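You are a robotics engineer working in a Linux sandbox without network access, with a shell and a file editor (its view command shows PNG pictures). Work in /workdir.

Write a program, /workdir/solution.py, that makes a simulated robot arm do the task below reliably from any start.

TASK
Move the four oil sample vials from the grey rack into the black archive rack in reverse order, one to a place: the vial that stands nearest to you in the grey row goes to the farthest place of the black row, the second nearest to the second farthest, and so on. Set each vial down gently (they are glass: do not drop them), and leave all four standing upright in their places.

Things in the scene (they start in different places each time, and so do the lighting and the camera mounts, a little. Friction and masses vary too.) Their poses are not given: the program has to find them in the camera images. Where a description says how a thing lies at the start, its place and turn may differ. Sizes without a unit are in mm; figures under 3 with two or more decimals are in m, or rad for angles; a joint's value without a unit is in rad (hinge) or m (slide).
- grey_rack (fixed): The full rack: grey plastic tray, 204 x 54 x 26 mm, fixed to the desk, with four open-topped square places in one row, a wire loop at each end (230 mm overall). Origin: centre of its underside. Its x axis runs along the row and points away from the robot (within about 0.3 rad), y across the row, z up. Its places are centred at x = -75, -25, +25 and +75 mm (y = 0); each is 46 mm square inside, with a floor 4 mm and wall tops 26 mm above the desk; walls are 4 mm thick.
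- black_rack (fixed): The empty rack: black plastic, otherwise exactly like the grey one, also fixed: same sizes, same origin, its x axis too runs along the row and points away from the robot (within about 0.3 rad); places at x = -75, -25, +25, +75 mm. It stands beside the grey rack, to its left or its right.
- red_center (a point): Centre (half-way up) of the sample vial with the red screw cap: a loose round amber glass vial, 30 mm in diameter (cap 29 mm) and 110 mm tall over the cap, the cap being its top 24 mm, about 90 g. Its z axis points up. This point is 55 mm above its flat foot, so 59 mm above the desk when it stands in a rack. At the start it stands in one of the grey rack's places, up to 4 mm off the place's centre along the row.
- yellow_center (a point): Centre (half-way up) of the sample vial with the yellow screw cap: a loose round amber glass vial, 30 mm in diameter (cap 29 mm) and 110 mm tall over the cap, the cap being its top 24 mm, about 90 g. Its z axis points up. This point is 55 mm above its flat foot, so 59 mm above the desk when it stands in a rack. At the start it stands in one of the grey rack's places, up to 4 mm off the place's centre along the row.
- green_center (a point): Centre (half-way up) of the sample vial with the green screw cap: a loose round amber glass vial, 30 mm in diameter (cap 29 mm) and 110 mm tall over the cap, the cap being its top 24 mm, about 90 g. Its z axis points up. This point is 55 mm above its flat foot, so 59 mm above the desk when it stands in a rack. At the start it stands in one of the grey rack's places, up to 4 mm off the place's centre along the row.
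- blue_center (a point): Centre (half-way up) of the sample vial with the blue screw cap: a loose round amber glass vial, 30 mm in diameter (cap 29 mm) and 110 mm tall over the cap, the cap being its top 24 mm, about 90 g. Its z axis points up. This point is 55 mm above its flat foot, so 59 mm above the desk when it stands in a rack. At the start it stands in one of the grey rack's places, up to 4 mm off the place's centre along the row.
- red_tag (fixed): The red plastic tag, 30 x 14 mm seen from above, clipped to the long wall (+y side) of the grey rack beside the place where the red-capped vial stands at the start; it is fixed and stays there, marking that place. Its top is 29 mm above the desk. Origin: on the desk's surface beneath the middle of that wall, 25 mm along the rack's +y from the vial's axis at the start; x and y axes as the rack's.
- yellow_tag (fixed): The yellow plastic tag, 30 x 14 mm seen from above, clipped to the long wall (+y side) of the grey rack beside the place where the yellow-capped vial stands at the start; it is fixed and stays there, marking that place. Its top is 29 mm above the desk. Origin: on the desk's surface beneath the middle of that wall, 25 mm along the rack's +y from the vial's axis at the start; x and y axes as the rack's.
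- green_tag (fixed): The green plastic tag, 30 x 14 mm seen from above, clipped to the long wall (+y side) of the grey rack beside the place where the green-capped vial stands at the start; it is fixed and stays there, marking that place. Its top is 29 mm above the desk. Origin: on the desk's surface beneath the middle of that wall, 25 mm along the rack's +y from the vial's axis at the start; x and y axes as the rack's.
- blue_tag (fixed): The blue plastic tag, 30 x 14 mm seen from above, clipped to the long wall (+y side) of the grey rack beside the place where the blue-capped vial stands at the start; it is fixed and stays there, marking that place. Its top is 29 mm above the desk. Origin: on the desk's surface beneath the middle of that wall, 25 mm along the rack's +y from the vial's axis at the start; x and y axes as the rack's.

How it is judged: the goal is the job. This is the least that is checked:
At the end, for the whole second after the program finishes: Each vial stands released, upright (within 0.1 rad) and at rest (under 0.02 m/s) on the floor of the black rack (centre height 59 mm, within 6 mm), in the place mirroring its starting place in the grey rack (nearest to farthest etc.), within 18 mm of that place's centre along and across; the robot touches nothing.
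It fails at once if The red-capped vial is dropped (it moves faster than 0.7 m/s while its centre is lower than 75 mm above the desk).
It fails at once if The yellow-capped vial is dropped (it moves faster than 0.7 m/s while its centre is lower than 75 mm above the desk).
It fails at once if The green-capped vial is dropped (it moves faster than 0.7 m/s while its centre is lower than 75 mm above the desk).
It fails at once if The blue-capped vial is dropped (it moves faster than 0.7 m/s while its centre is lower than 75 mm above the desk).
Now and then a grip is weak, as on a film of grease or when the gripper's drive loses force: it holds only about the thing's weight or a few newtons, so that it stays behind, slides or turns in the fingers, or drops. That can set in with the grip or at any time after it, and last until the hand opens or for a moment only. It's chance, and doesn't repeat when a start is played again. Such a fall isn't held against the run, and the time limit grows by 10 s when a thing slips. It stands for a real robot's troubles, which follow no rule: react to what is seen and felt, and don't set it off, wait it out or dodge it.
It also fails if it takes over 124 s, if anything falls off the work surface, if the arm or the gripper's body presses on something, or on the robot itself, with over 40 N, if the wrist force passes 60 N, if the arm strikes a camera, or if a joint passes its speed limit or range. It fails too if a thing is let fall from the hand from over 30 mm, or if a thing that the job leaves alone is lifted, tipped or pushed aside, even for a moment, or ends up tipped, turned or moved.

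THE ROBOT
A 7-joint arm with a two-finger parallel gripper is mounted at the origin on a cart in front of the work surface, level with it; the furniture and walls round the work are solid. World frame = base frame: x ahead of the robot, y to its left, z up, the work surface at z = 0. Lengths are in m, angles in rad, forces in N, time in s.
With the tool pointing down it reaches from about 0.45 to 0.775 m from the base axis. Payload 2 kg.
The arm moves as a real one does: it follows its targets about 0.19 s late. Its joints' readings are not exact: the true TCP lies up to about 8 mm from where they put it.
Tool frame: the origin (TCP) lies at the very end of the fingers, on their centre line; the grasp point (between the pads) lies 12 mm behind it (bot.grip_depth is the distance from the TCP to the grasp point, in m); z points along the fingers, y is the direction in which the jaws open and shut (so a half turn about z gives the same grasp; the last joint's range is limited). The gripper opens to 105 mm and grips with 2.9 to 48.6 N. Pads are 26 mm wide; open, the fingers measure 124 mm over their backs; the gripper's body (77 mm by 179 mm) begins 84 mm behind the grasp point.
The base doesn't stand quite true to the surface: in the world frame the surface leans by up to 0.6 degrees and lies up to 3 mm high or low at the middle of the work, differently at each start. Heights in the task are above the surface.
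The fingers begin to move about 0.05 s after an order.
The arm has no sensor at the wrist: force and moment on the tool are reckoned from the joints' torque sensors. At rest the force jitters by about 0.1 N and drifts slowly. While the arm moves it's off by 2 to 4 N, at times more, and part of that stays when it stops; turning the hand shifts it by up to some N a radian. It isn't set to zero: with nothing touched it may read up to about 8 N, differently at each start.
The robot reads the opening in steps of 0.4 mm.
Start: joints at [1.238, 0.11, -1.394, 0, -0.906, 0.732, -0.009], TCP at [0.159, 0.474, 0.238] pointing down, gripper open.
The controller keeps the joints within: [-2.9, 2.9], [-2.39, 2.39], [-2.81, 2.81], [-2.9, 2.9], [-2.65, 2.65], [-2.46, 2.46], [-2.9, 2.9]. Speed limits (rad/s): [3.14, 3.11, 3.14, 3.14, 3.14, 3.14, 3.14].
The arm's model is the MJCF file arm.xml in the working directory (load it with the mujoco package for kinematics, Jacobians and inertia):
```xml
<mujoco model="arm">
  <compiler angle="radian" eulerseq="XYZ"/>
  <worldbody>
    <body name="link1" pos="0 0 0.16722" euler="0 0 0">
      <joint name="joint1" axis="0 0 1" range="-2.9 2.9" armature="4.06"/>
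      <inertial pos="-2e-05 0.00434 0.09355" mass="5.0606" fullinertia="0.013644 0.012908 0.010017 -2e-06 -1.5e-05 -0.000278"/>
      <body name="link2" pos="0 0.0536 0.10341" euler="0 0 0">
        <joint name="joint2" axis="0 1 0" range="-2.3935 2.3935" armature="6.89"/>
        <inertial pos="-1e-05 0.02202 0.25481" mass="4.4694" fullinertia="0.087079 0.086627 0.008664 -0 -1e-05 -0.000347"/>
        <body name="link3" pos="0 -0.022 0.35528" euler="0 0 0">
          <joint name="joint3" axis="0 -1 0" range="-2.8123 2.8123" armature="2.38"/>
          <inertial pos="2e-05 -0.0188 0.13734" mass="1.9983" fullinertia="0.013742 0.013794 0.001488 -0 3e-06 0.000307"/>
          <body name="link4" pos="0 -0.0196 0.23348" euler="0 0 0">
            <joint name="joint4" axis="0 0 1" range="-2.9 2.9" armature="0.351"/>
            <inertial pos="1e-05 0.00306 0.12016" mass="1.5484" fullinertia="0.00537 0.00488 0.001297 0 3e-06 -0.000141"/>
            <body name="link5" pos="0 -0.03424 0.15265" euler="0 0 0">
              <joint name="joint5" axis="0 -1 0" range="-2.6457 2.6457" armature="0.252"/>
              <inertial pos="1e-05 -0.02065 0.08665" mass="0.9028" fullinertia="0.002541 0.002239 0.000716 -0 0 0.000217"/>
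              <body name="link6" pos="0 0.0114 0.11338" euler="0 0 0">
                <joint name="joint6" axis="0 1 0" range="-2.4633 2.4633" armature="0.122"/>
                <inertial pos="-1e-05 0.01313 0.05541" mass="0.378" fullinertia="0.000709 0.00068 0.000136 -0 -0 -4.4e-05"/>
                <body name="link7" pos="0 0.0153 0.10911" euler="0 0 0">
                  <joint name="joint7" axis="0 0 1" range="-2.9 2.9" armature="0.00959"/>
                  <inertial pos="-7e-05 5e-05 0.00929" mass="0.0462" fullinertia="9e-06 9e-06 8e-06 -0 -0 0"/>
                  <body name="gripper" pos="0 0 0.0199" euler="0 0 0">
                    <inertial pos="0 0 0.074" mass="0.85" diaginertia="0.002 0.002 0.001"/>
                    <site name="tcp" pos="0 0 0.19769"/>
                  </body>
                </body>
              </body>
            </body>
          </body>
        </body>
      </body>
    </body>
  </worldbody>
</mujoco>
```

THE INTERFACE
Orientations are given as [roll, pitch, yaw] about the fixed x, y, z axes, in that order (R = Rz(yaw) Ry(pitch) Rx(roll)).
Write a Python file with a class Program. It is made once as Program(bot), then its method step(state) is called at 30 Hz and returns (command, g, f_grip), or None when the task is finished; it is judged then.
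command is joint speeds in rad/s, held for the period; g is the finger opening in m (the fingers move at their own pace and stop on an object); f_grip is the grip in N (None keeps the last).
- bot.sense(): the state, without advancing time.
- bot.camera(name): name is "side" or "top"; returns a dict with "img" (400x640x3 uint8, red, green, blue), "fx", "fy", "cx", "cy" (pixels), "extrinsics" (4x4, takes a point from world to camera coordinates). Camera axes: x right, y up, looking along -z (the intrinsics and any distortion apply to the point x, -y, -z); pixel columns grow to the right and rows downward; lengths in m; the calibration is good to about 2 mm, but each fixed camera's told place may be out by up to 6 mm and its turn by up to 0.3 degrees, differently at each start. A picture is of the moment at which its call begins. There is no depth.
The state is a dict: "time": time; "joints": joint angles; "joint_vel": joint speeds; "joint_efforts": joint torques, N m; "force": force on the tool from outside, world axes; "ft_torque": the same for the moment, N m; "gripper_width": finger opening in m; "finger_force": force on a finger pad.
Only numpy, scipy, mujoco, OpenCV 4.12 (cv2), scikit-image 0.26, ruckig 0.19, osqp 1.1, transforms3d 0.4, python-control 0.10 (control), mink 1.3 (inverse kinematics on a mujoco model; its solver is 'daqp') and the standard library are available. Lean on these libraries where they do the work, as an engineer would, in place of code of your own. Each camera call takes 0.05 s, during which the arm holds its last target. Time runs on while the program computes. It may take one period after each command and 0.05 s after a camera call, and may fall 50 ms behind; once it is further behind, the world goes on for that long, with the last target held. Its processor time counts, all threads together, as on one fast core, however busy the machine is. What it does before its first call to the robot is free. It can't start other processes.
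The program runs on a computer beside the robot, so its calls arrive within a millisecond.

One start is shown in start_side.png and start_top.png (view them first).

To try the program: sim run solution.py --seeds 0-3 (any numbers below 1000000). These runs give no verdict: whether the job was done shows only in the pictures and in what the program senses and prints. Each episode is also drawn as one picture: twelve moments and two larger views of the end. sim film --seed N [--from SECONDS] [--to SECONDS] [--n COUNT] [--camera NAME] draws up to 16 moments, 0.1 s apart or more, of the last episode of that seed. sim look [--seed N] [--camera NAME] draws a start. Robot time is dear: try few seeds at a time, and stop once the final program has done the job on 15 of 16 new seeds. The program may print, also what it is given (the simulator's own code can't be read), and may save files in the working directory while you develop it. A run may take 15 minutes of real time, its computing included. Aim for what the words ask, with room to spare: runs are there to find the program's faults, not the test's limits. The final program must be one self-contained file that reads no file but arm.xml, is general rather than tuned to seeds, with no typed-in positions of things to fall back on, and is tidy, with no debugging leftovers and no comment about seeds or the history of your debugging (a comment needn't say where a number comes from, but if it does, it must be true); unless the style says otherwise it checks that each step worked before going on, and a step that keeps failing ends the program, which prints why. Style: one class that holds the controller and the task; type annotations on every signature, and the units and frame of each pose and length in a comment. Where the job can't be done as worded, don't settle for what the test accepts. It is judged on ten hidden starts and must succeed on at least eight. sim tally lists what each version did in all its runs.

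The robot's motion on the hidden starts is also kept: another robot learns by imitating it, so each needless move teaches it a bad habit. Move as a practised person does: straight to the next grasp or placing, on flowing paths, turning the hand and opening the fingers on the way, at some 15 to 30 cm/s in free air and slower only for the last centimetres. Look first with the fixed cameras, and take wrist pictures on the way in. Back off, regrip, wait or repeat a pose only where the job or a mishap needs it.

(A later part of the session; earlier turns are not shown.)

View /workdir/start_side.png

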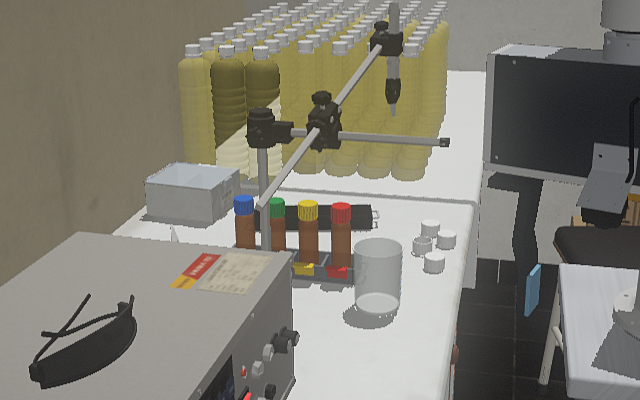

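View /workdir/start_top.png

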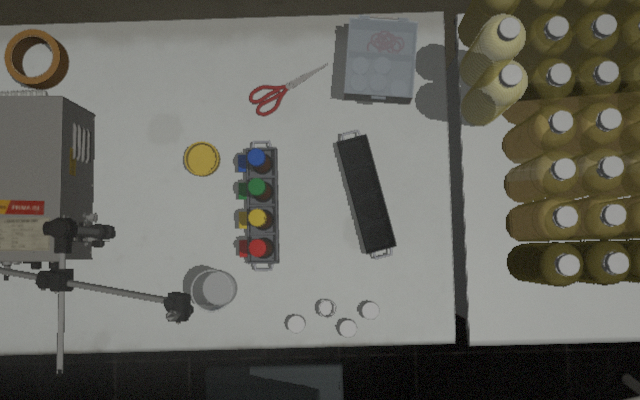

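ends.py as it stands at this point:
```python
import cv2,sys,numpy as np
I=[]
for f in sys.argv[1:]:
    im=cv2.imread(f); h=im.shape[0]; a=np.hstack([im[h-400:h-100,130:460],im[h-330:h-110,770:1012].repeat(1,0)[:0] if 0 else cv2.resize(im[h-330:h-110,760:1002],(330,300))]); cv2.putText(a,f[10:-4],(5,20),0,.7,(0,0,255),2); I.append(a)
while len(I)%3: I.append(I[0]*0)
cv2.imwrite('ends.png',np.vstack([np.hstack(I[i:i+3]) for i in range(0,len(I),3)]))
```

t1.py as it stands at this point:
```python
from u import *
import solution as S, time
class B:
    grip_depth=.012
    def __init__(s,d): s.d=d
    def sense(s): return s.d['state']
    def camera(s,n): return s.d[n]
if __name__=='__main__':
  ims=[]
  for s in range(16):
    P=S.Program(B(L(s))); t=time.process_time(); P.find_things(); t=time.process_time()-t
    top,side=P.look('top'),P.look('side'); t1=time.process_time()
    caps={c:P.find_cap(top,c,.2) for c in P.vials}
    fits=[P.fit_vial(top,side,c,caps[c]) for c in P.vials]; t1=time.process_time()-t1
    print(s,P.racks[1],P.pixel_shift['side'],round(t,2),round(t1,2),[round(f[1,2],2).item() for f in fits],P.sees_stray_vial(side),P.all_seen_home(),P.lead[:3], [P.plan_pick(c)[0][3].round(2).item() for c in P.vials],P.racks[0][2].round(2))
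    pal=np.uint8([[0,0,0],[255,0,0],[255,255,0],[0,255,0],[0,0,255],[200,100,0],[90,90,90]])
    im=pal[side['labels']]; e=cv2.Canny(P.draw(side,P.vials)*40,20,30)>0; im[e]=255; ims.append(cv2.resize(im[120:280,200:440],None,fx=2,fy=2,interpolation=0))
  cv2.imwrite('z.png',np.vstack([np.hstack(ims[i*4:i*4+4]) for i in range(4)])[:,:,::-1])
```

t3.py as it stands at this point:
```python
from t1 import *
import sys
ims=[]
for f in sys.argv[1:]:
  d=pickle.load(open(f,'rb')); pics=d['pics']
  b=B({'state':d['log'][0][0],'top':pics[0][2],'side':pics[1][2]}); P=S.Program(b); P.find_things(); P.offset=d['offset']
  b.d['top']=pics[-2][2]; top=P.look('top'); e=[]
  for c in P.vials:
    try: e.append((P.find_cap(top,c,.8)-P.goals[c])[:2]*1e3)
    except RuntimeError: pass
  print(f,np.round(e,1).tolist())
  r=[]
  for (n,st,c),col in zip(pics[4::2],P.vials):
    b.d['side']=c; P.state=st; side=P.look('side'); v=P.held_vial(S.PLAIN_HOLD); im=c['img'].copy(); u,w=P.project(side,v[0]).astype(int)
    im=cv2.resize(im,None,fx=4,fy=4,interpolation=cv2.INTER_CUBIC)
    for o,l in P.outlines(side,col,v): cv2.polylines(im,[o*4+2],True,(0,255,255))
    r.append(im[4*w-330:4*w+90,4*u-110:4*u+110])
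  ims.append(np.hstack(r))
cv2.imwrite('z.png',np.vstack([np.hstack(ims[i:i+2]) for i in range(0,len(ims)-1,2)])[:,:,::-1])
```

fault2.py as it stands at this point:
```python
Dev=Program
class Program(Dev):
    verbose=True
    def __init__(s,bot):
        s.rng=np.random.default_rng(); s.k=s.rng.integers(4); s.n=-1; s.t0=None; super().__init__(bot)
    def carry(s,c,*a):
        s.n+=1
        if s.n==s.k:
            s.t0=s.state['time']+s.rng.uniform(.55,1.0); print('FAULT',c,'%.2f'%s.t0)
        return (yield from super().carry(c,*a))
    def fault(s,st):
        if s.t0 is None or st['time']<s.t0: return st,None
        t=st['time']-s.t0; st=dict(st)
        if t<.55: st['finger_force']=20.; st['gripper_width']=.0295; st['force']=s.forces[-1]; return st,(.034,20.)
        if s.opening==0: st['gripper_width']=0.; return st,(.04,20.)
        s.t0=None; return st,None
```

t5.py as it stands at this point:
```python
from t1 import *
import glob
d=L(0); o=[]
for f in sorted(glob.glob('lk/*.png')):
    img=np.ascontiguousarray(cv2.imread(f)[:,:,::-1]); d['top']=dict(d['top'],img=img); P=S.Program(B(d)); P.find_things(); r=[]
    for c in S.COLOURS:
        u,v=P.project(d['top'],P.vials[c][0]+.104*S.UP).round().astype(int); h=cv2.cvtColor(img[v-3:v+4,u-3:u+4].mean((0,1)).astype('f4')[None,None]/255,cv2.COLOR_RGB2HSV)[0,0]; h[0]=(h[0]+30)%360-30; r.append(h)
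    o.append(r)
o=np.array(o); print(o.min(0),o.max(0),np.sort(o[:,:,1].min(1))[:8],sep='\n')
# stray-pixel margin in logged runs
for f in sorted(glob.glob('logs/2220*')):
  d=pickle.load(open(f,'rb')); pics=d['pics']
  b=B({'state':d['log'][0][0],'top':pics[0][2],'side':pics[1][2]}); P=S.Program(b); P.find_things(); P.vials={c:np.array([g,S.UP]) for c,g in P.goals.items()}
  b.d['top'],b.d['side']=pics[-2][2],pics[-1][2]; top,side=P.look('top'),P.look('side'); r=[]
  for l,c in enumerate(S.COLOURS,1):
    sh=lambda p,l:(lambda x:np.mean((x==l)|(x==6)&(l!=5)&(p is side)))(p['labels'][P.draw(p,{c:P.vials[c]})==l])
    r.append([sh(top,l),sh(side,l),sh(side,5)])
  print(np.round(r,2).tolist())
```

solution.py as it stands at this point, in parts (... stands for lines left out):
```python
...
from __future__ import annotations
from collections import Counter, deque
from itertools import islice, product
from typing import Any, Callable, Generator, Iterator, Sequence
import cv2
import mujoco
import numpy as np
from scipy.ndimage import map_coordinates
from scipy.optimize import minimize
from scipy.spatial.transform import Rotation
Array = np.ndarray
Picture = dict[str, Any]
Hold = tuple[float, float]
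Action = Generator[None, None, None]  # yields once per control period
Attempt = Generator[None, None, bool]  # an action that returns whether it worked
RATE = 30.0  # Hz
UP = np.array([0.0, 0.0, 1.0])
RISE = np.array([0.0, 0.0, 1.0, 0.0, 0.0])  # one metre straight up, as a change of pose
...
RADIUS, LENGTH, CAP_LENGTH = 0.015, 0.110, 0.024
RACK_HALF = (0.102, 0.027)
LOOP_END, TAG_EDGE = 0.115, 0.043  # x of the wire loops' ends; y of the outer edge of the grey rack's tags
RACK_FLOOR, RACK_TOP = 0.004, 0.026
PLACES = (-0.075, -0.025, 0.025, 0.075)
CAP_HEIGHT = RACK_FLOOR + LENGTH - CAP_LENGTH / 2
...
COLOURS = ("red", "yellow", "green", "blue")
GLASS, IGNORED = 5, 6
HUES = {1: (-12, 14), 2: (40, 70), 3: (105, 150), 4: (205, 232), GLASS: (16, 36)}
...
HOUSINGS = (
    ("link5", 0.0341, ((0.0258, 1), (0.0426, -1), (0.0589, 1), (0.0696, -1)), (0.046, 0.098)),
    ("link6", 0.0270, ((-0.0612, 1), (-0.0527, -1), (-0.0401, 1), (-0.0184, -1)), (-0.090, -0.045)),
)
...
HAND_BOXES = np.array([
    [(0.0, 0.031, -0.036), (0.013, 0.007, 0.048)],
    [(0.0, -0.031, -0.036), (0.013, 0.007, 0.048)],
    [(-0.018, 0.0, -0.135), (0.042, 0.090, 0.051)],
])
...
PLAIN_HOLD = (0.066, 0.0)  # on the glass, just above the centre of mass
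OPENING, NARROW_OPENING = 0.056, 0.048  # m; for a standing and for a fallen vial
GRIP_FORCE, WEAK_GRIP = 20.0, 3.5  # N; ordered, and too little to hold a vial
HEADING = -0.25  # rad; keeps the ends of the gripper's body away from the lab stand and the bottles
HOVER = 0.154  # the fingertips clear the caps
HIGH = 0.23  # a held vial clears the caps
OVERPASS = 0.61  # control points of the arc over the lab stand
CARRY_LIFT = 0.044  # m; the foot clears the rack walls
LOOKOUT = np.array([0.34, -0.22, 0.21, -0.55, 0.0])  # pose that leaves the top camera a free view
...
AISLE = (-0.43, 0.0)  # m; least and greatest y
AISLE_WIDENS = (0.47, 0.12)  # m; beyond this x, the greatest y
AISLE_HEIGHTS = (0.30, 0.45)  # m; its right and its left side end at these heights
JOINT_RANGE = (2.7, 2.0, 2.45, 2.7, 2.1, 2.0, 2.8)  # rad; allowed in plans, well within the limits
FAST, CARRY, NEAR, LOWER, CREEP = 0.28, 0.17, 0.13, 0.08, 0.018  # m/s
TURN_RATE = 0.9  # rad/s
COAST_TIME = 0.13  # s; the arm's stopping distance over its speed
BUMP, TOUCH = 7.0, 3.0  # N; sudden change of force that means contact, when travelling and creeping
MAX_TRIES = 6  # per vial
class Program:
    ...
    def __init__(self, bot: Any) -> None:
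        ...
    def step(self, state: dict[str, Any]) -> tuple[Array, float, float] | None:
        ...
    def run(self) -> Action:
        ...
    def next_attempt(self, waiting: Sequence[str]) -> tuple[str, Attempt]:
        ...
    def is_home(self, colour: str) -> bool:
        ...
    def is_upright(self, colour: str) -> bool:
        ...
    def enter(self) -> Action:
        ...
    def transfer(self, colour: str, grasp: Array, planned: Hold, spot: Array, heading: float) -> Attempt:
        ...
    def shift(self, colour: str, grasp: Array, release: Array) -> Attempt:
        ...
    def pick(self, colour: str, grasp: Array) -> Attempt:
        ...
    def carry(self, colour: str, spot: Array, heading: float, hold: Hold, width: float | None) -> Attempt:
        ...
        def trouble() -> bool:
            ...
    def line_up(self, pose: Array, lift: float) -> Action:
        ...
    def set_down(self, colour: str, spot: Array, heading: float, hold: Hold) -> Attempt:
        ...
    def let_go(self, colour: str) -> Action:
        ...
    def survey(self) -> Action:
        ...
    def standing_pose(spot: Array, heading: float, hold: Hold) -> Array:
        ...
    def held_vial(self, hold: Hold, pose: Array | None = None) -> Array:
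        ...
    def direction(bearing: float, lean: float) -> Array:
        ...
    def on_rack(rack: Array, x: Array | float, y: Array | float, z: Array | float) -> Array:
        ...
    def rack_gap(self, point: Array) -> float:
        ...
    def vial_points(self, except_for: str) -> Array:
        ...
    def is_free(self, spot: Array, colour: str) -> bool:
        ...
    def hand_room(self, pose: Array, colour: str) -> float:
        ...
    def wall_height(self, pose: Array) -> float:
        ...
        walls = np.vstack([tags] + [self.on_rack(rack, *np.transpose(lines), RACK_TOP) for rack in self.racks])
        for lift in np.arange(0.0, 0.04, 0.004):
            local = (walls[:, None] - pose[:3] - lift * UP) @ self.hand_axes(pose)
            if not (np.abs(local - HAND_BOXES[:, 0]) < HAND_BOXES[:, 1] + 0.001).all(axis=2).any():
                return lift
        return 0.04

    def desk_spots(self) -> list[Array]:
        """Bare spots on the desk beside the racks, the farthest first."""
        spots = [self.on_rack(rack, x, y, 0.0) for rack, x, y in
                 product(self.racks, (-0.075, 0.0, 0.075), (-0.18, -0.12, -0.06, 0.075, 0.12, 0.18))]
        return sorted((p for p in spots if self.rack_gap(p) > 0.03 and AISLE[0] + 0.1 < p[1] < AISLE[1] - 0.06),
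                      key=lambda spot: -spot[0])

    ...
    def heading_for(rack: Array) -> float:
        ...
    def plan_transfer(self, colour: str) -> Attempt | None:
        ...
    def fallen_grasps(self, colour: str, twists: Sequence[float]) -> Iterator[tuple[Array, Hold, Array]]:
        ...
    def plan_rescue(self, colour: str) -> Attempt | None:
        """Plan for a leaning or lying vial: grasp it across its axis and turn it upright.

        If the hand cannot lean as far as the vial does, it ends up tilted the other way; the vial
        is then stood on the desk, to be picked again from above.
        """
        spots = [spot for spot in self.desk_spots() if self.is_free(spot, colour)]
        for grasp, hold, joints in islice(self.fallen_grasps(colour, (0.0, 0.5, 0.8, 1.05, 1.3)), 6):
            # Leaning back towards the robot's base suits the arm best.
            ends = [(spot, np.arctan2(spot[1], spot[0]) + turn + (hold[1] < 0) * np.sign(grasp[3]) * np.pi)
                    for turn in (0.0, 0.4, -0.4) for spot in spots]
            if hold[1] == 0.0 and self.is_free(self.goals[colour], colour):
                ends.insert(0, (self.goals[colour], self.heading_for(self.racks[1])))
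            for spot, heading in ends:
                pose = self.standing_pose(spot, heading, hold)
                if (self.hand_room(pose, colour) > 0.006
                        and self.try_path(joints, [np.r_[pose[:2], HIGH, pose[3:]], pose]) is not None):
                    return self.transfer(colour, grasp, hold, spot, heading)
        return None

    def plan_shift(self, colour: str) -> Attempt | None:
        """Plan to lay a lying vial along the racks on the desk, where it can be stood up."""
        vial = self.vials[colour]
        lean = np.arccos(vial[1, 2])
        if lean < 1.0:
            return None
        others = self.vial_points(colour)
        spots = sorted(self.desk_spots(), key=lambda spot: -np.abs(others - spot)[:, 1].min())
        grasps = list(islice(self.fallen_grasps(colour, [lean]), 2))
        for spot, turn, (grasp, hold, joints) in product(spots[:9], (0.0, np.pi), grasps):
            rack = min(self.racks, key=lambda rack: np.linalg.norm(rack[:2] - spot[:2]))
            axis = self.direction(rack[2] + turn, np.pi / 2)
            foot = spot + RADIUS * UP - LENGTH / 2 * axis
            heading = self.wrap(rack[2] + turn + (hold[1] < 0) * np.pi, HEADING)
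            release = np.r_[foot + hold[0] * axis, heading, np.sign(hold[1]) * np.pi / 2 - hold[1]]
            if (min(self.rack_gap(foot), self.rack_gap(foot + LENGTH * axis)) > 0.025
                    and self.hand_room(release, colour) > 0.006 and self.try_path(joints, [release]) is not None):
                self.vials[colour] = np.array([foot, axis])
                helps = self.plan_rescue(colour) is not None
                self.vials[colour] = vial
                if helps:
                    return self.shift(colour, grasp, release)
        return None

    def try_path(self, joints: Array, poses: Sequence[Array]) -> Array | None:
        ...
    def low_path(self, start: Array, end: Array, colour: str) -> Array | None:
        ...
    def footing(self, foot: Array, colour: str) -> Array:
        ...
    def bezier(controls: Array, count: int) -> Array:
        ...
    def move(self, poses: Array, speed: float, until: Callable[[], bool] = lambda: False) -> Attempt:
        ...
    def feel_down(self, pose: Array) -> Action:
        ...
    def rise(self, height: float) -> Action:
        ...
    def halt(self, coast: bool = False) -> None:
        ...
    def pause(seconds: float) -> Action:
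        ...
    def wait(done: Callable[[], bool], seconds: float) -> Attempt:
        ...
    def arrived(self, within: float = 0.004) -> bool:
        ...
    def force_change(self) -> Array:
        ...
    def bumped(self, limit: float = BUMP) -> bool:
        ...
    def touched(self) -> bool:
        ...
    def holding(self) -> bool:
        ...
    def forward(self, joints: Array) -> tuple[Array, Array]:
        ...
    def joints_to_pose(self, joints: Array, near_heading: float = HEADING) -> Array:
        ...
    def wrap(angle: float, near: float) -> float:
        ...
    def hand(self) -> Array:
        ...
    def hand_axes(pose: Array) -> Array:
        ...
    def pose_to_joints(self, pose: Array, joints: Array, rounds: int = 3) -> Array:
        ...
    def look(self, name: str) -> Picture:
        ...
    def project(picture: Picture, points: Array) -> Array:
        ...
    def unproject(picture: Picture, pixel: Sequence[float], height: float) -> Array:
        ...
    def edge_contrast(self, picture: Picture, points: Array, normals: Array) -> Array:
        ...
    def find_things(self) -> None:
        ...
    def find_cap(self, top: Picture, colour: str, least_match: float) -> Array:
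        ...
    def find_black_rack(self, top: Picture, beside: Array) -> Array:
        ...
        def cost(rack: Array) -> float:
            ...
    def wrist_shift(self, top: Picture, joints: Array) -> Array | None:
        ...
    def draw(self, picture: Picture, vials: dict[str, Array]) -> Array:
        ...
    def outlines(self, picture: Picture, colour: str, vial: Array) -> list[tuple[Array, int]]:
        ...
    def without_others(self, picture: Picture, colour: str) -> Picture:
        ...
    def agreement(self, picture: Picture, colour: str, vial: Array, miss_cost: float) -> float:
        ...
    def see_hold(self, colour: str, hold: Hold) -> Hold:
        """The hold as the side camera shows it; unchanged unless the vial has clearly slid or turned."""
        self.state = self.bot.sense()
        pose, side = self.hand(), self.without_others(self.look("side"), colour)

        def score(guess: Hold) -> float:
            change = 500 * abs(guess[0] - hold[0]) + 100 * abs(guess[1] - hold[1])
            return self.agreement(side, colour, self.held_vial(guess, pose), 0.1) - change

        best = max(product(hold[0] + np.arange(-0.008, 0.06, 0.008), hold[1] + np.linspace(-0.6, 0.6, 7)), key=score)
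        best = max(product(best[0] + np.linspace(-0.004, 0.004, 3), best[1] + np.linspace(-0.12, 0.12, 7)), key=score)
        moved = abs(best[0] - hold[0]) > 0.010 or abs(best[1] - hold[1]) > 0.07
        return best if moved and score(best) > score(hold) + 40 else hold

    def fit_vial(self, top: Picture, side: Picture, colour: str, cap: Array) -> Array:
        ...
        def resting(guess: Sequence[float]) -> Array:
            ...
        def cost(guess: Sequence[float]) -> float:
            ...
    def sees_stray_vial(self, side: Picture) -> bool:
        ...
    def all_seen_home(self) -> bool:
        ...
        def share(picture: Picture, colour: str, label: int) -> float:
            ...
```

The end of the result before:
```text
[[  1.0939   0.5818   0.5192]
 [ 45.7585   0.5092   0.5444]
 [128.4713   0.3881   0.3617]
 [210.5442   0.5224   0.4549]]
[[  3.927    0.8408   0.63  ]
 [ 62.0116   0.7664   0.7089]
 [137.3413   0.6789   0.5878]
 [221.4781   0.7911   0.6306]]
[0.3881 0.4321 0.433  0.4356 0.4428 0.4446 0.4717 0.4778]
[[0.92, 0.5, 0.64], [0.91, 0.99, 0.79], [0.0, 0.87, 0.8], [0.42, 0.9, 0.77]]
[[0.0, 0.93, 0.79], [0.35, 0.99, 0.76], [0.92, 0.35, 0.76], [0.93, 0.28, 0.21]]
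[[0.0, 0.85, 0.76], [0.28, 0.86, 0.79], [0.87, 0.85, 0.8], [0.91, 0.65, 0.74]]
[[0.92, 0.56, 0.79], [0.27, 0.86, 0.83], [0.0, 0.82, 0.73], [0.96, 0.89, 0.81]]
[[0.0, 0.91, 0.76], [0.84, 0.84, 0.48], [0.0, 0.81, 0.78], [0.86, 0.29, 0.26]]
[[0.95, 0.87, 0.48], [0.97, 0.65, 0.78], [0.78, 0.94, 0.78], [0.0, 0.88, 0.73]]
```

```bash
cd /workdir; cat solution.py tail.py > dev.py; for s in 129 119 148 139; do sim run dev.py --seeds $s; done; cat solution.py tail.py fault2.py | sed 's/^    verbose=True/    verbose=False/' > devf.py; sim run devf.py --seeds 21-24 | grep -v ' True '; python ends.py $(ls -t pics/film* | head -8)
```

View /workdir/ends.png

```text
seed 129: ran (27.07 s)
  peaks (forces smoothed over 0.04 s; joint_speed as a share of its limit): {'wrist_N': 14.52, 'joint_speed': 0.28}
  printed:
    All four vials stand in their places.
    logs/223087242.pkl offset [0.002 0.003] weak [] []  gaps [0.13]
seed 129 drawn, picture: /workdir/pics/film_41_129.png
1 run
seed 119: ran (25.93 s)
  peaks (forces smoothed over 0.04 s; joint_speed as a share of its limit): {'wrist_N': 10.59, 'joint_speed': 0.32}
  printed:
    All four vials stand in their places.
    logs/223119441.pkl offset [-0.002 -0.002] weak [] []  gaps [0.13]
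seed 119 drawn, picture: /workdir/pics/film_42_119.png
1 run
seed 148: ran (28.7 s)
  peaks (forces smoothed over 0.04 s; joint_speed as a share of its limit): {'wrist_N': 13.42, 'joint_speed': 0.26}
  printed:
      t=11.5 carry ('yellow',) False [ 0.498 -0.225  0.071 -0.151  0.004] w 29.5
    The yellow vial is slipping or has caught on something.
    All four vials stand in their places.
    logs/223149916.pkl offset [0.001 0.006] weak [(11.4, 11.2)] [(15.9, 7.2)] 2.5 gaps [0.13]
seed 148 drawn, picture: /workdir/pics/film_43_148.png
1 run
seed 139: ran (29.73 s)
  peaks (forces smoothed over 0.04 s; joint_speed as a share of its limit): {'wrist_N': 10.4, 'joint_speed': 0.32}
  printed:
      hold red 13.4 [0.066 0.   ] [0.07 0.08]
      hold green 19.3 [0.066 0.   ] [0.07 0.08]
      hold blue 25.4 [0.066 0.   ] [0.07 0.08]
    All four vials stand in their places.
    logs/223176138.pkl offset [-0.004  0.005] weak [] []  gaps [0.13]
seed 139 drawn, picture: /workdir/pics/film_44_139.png
1 run
seed 21: ran (50.5 s)
  peaks (forces smoothed over 0.04 s; joint_speed as a share of its limit): {'wrist_N': 12.76, 'joint_speed': 0.64}
  printed:
    FAULT yellow 16.76
      hold yellow 17.1 [0.066 0.   ] [0.106 0.   ]
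    The yellow vial may not be standing where it was meant to.
      t=19.7 set_down ('yellow',) False [ 0.509 -0.191  0.099 -0.25  -0.003] w 40.1
      t=21.8 survey () None [ 0.34 -0.22  0.21 -0.55 -0.  ] w 56.1
    {'red': ([0.608, -0.214, 0.004], [0.0, 0.0, 1.0]), 'green': ([0.558, -0.201, 0.004], [0.0, 0.0, 1.0]), 'yellow': ([0.523, -0.123, 0.016], [-0.23, -0.79, 0.56]), 'blue': ([0.596, -0.104, 0.004], [0.0, 0.0, 1.0])}
      plan transfer {'colour': 'yellow', 'grasp': array([ 0.512, -0.158,  0.042, -1.854, -0.079]), 'planned': (0.045, 1.05), 'spot': array([ 0.591, -0.272,  0.   ]), 'heading': np.float64(-0.03167864556578104)}
      t=37.4 survey () None [ 0.34  -0.22   0.21  -0.55  -0.001] w 56.1
    {'red': ([0.608, -0.214, 0.004], [0.0, 0.0, 1.0]), 'green': ([0.558, -0.201, 0.004], [0.0, 0.0, 1.0]), 'yellow': ([0.595, -0.269, 0.0], [0.0, 0.0, 1.0]), 'blue': ([0.596, -0.104, 0.004], [0.0, 0.0, 1.0])}
    All four vials stand in their places.
    logs/223227787.pkl offset [-0.004 -0.002] weak [(16.9, 0.7)] [(19.7, 0.0)] 0.0 gaps [0.13, 0.13, 0.13]
seed 22: ran (26.52 s, 0.12 s of it while the program computed)
  peaks (forces smoothed over 0.04 s; joint_speed as a share of its limit): {'wrist_N': 10.68, 'joint_speed': 0.28}
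  printed:
    FAULT green 22.34
      t=22.9 carry ('green',) False [ 0.523 -0.221  0.119 -0.111 -0.005] w 0.0
    The green vial is slipping or has caught on something.
    The green vial has left the hand.
      t=25.0 survey () None [ 0.34 -0.22  0.21 -0.55 -0.  ] w 56.1
    {'blue': ([0.641, -0.127, 0.004], [0.0, 0.0, 1.0]), 'yellow': ([0.591, -0.136, 0.004], [0.0, 0.0, 1.0]), 'red': ([0.541, -0.145, 0.004], [0.0, 0.0, 1.0]), 'green': ([0.589, -0.294, 0.017], [0.03, -1.0, -0.01])}
    Stopped: the green vial has ended up where the hand cannot safely deal with it
    logs/223210707.pkl offset [0.003 0.005] weak [(22.4, 0.2)] [(22.9, 0.0)] 0.0 gaps [0.13]
seed 23: ran (31.95 s)
  peaks (forces smoothed over 0.04 s; joint_speed as a share of its limit): {'wrist_N': 12.44, 'joint_speed': 0.3}
  printed:
    FAULT blue 6.56
      t=7.1 carry ('blue',) False [ 0.548 -0.246  0.116 -0.252  0.   ] w 0.0
    The blue vial is slipping or has caught on something.
    The blue vial has left the hand.
      t=10.0 survey () None [ 0.34  -0.22   0.211 -0.55  -0.002] w 56.1
    {'blue': ([0.5, -0.204, 0.0], [0.0, 0.0, 1.0]), 'green': ([0.548, -0.164, 0.004], [0.0, 0.0, 1.0]), 'red': ([0.598, -0.176, 0.004], [0.0, 0.0, 1.0]), 'yellow': ([0.646, -0.187, 0.004], [0.0, 0.0, 1.0])}
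    All four vials stand in their places.
    logs/223215456.pkl offset [-0.001  0.006] weak [(6.7, 0.8)] [(7.1, 0.0)] 0.0 gaps [0.13, 0.13]
seed 24: ran (66.98 s, 0.77 s of it while the program computed)
  peaks (forces smoothed over 0.04 s; joint_speed as a share of its limit): {'wrist_N': 15.56, 'joint_speed': 0.64}
  printed:
    FAULT red 23.66
      t=24.2 carry ('red',) False [ 0.472 -0.177  0.118 -0.252 -0.005] w 0.0
    The red vial is slipping or has caught on something.
    The red vial has left the hand.
      t=26.0 survey () None [ 0.34 -0.22  0.21 -0.55  0.  ] w 56.1
    {'green': ([0.575, -0.09, 0.004], [0.0, 0.0, 1.0]), 'blue': ([0.525, -0.077, 0.004], [0.0, 0.0, 1.0]), 'yellow': ([0.475, -0.064, 0.004], [0.0, 0.0, 1.0]), 'red': ([0.508, -0.204, 0.015], [-0.84, 0.55, -0.0])}
      plan shift {'colour': 'red', 'grasp': array([ 0.47 , -0.179,  0.015, -0.581, -0.   ]), 'release': array([ 0.425, -0.203,  0.015,  0.005,  0.001])}
      t=39.8 survey () None [ 0.339 -0.219  0.21  -0.55   0.   ] w 56.1
    {'green': ([0.575, -0.09, 0.004], [0.0, 0.0, 1.0]), 'blue': ([0.525, -0.077, 0.004], [0.0, 0.0, 1.0]), 'yellow': ([0.474, -0.064, 0.004], [0.0, 0.0, 1.0]), 'red': ([0.471, -0.199, 0.015], [-1.0, -0.0, 0.0])}
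      plan transfer {'colour': 'red', 'grasp': array([ 0.381, -0.199,  0.015, -3.141,  0.52 ]), 'planned': (0.09, 1.05), 'spot': array([ 0.565, -0.202,  0.   ]), 'heading': np.float64(0.05661403968166295)}
      hold red 53.9 [0.09 1.05] [0.102 0.93 ]
      t=59.2 survey () None [ 0.341 -0.22   0.21  -0.55  -0.001] w 56.1
    {'green': ([0.575, -0.09, 0.004], [0.0, 0.0, 1.0]), 'blue': ([0.525, -0.077, 0.004], [0.0, 0.0, 1.0]), 'yellow': ([0.475, -0.064, 0.004], [0.0, 0.0, 1.0]), 'red': ([0.559, -0.189, 0.0], [0.0, 0.0, 1.0])}
    All four vials stand in their places.
    logs/223244281.pkl offset [ 0.004 -0.004] weak [(23.1, 14.9)] [(24.2, 0.0)] 0.0 gaps [0.13, 0.41, 0.62, 0.13]
seed 21 drawn, picture: /workdir/pics/film_48_21.png
seed 22 drawn, picture: /workdir/pics/film_48_22.png
seed 23 drawn, picture: /workdir/pics/film_48_23.png
seed 24 drawn, picture: /workdir/pics/film_48_24.png
4 run
```

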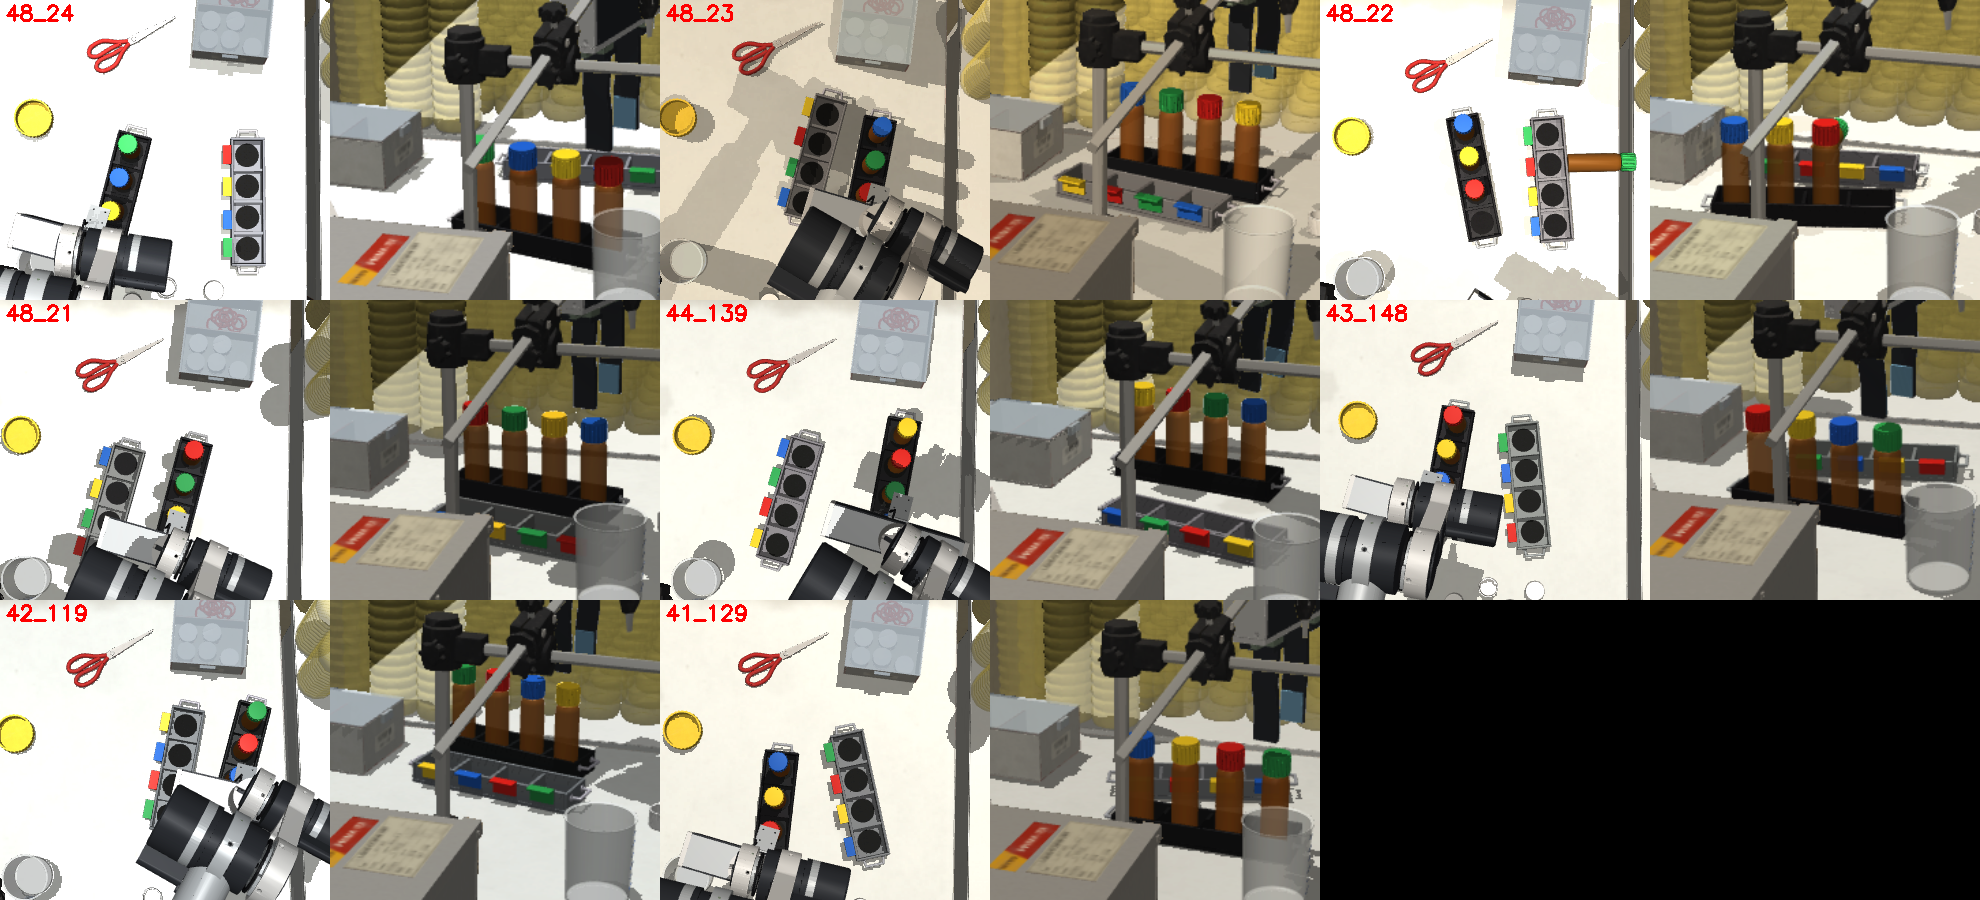

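```bash
cd /workdir; python - <<'E'
s=open('/workdir/solution.py').read()
def sub(a,b):
    global s
    assert a in s,a
    s=s.replace(a,b)
sub('''        moved = abs(best[0] - hold[0]) > 0.010 or abs(best[1] - hold[1]) > 0.07
        return best if moved and score(best) > score(hold) + 40 else hold
''','''        if abs(best[0] - hold[0]) < 0.010 and abs(best[1] - hold[1]) < 0.07:
            return hold
        # A few millimetres of error in the hand's pose must not pass for a turn of the vial.
        unmoved = max(self.agreement(side, colour, self.held_vial(hold, pose + (x, 0.0, z, 0.0, 0.0)), 0.1)
                      for x, z in product(np.linspace(-0.006, 0.006, 5), (-0.004, 0.0)))
        return best if score(best) > unmoved + 25 else hold
''')
sub('''    def desk_spots(self) -> list[Array]:
        """Bare spots on the desk beside the racks, the farthest first."""''','''    def desk_spots(self, along: float) -> list[Array]:
        """Bare spots on the desk beside the racks, up to along (m) from their middles; farthest first."""''')
sub("(-0.075, 0.0, 0.075), (-0.18","(-along, 0.0, along), (-0.18")
sub("in self.desk_spots() if","in self.desk_spots(0.075) if")
sub("sorted(self.desk_spots(), key","sorted(self.desk_spots(0.025), key")
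open('/workdir/solution.py','w').write(s)
E
cat > t6.py <<'E'
from t1 import *
import glob
def load(f):
  d=pickle.load(open(f,'rb')); pics=d['pics']
  b=B({'state':d['log'][0][0],'top':pics[0][2],'side':pics[1][2]}); P=S.Program(b); P.find_things(); P.offset=d['offset']; return d,pics,b,P
d,pics,b,P=load('logs/223210707.pkl')
for c in P.vials: P.vials[c]=np.array([P.goals[c],S.UP])
P.vials['green']=np.array([[0.589, -0.294, 0.017], [0.03, -.9995, -0.01]]); P.target=d['log'][-1][1]
print([(g,h) for g,h,j in P.fallen_grasps('green',[1.58,1.3,1.05])]); print(P.racks,np.array(P.desk_spots(.025)))
# replay hold checks
for f in ['logs/223176138.pkl','logs/222175946.pkl']+sorted(glob.glob('logs/2220*')):
  d,pics,b,P=load(f); ph={round(x[0]['time'],3):x[2] for x in d['log']}; cs=list(P.vials); o=[]
  for n,st,c in pics:
    if n=='side' and 0.02<st['gripper_width']<.04 and fk(st['joints'])[0][2]>.098:
      col=cs.pop(0); b.d['side']=c; b.d['state']=st; t=time.process_time(); o.append((np.round(P.see_hold(col,S.PLAIN_HOLD),3).tolist(),round(time.process_time()-t,3))); P.vials[col]=np.array([P.goals[col],S.UP])
  print(f,o)
E
OMP_NUM_THREADS=1 python t6.py; python t3.py logs/223176138.pkl logs/223176138.pkl 2>&1 | head -1
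```

```text
[(array([ 0.5917, -0.384 ,  0.0161,  1.6008, -0.0008]), (0.09, -1.58)), (array([ 0.5911, -0.364 ,  0.0163, -1.5408,  0.0008]), (0.07, 1.58)), (array([ 0.5911, -0.364 ,  0.0163,  1.6008, -0.0008]), (0.07, -1.58)), (array([ 0.5903, -0.339 ,  0.0166, -1.5408,  0.0008]), (0.045, 1.58)), (array([ 0.5903, -0.339 ,  0.0166,  1.6008, -0.0008]), (0.045, -1.58))]
[array([ 0.5614, -0.2702,  0.0883]), array([ 0.5642, -0.1427,  0.197 ])] [[ 0.5916 -0.3277  0.    ]
 [ 0.574  -0.0643  0.    ]
 [ 0.5667 -0.3299  0.    ]
 [ 0.5495 -0.0692  0.    ]
 [ 0.525  -0.074   0.    ]
 [ 0.5206 -0.0931  0.    ]]
logs/223176138.pkl [([0.066, 0.0], 0.009), ([0.066, 0.0], 0.009), ([0.066, 0.0], 0.009), ([0.066, 0.0], 0.009)]
logs/222175946.pkl [([0.066, 0.0], 0.009), ([0.078, 0.0], 0.009), ([0.082, 0.0], 0.009), ([0.082, 0.0], 0.009)]
logs/222034989.pkl [([0.066, 0.0], 0.009), ([0.066, 0.0], 0.008), ([0.066, 0.0], 0.008), ([0.066, 0.0], 0.008)]
logs/222035450.pkl [([0.066, 0.0], 0.009), ([0.066, 0.0], 0.008), ([0.066, 0.0], 0.009), ([0.066, 0.0], 0.008)]
logs/222035960.pkl [([0.066, 0.0], 0.01), ([0.066, 0.0], 0.01), ([0.066, 0.0], 0.009), ([0.066, 0.0], 0.009)]
logs/222038812.pkl [([0.066, 0.0], 0.009), ([0.066, 0.0], 0.009), ([0.066, 0.0], 0.009), ([0.066, 0.0], 0.009)]
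logs/222064465.pkl [([0.066, 0.0], 0.009), ([0.066, 0.0], 0.009), ([0.066, 0.0], 0.008), ([0.066, 0.0], 0.009)]
logs/222083786.pkl [([0.066, 0.0], 0.01), ([0.066, 0.0], 0.009), ([0.066, 0.0], 0.009), ([0.066, 0.0], 0.009)]
logs/223176138.pkl [[1.9, -2.4], [4.1, -2.2]]
```

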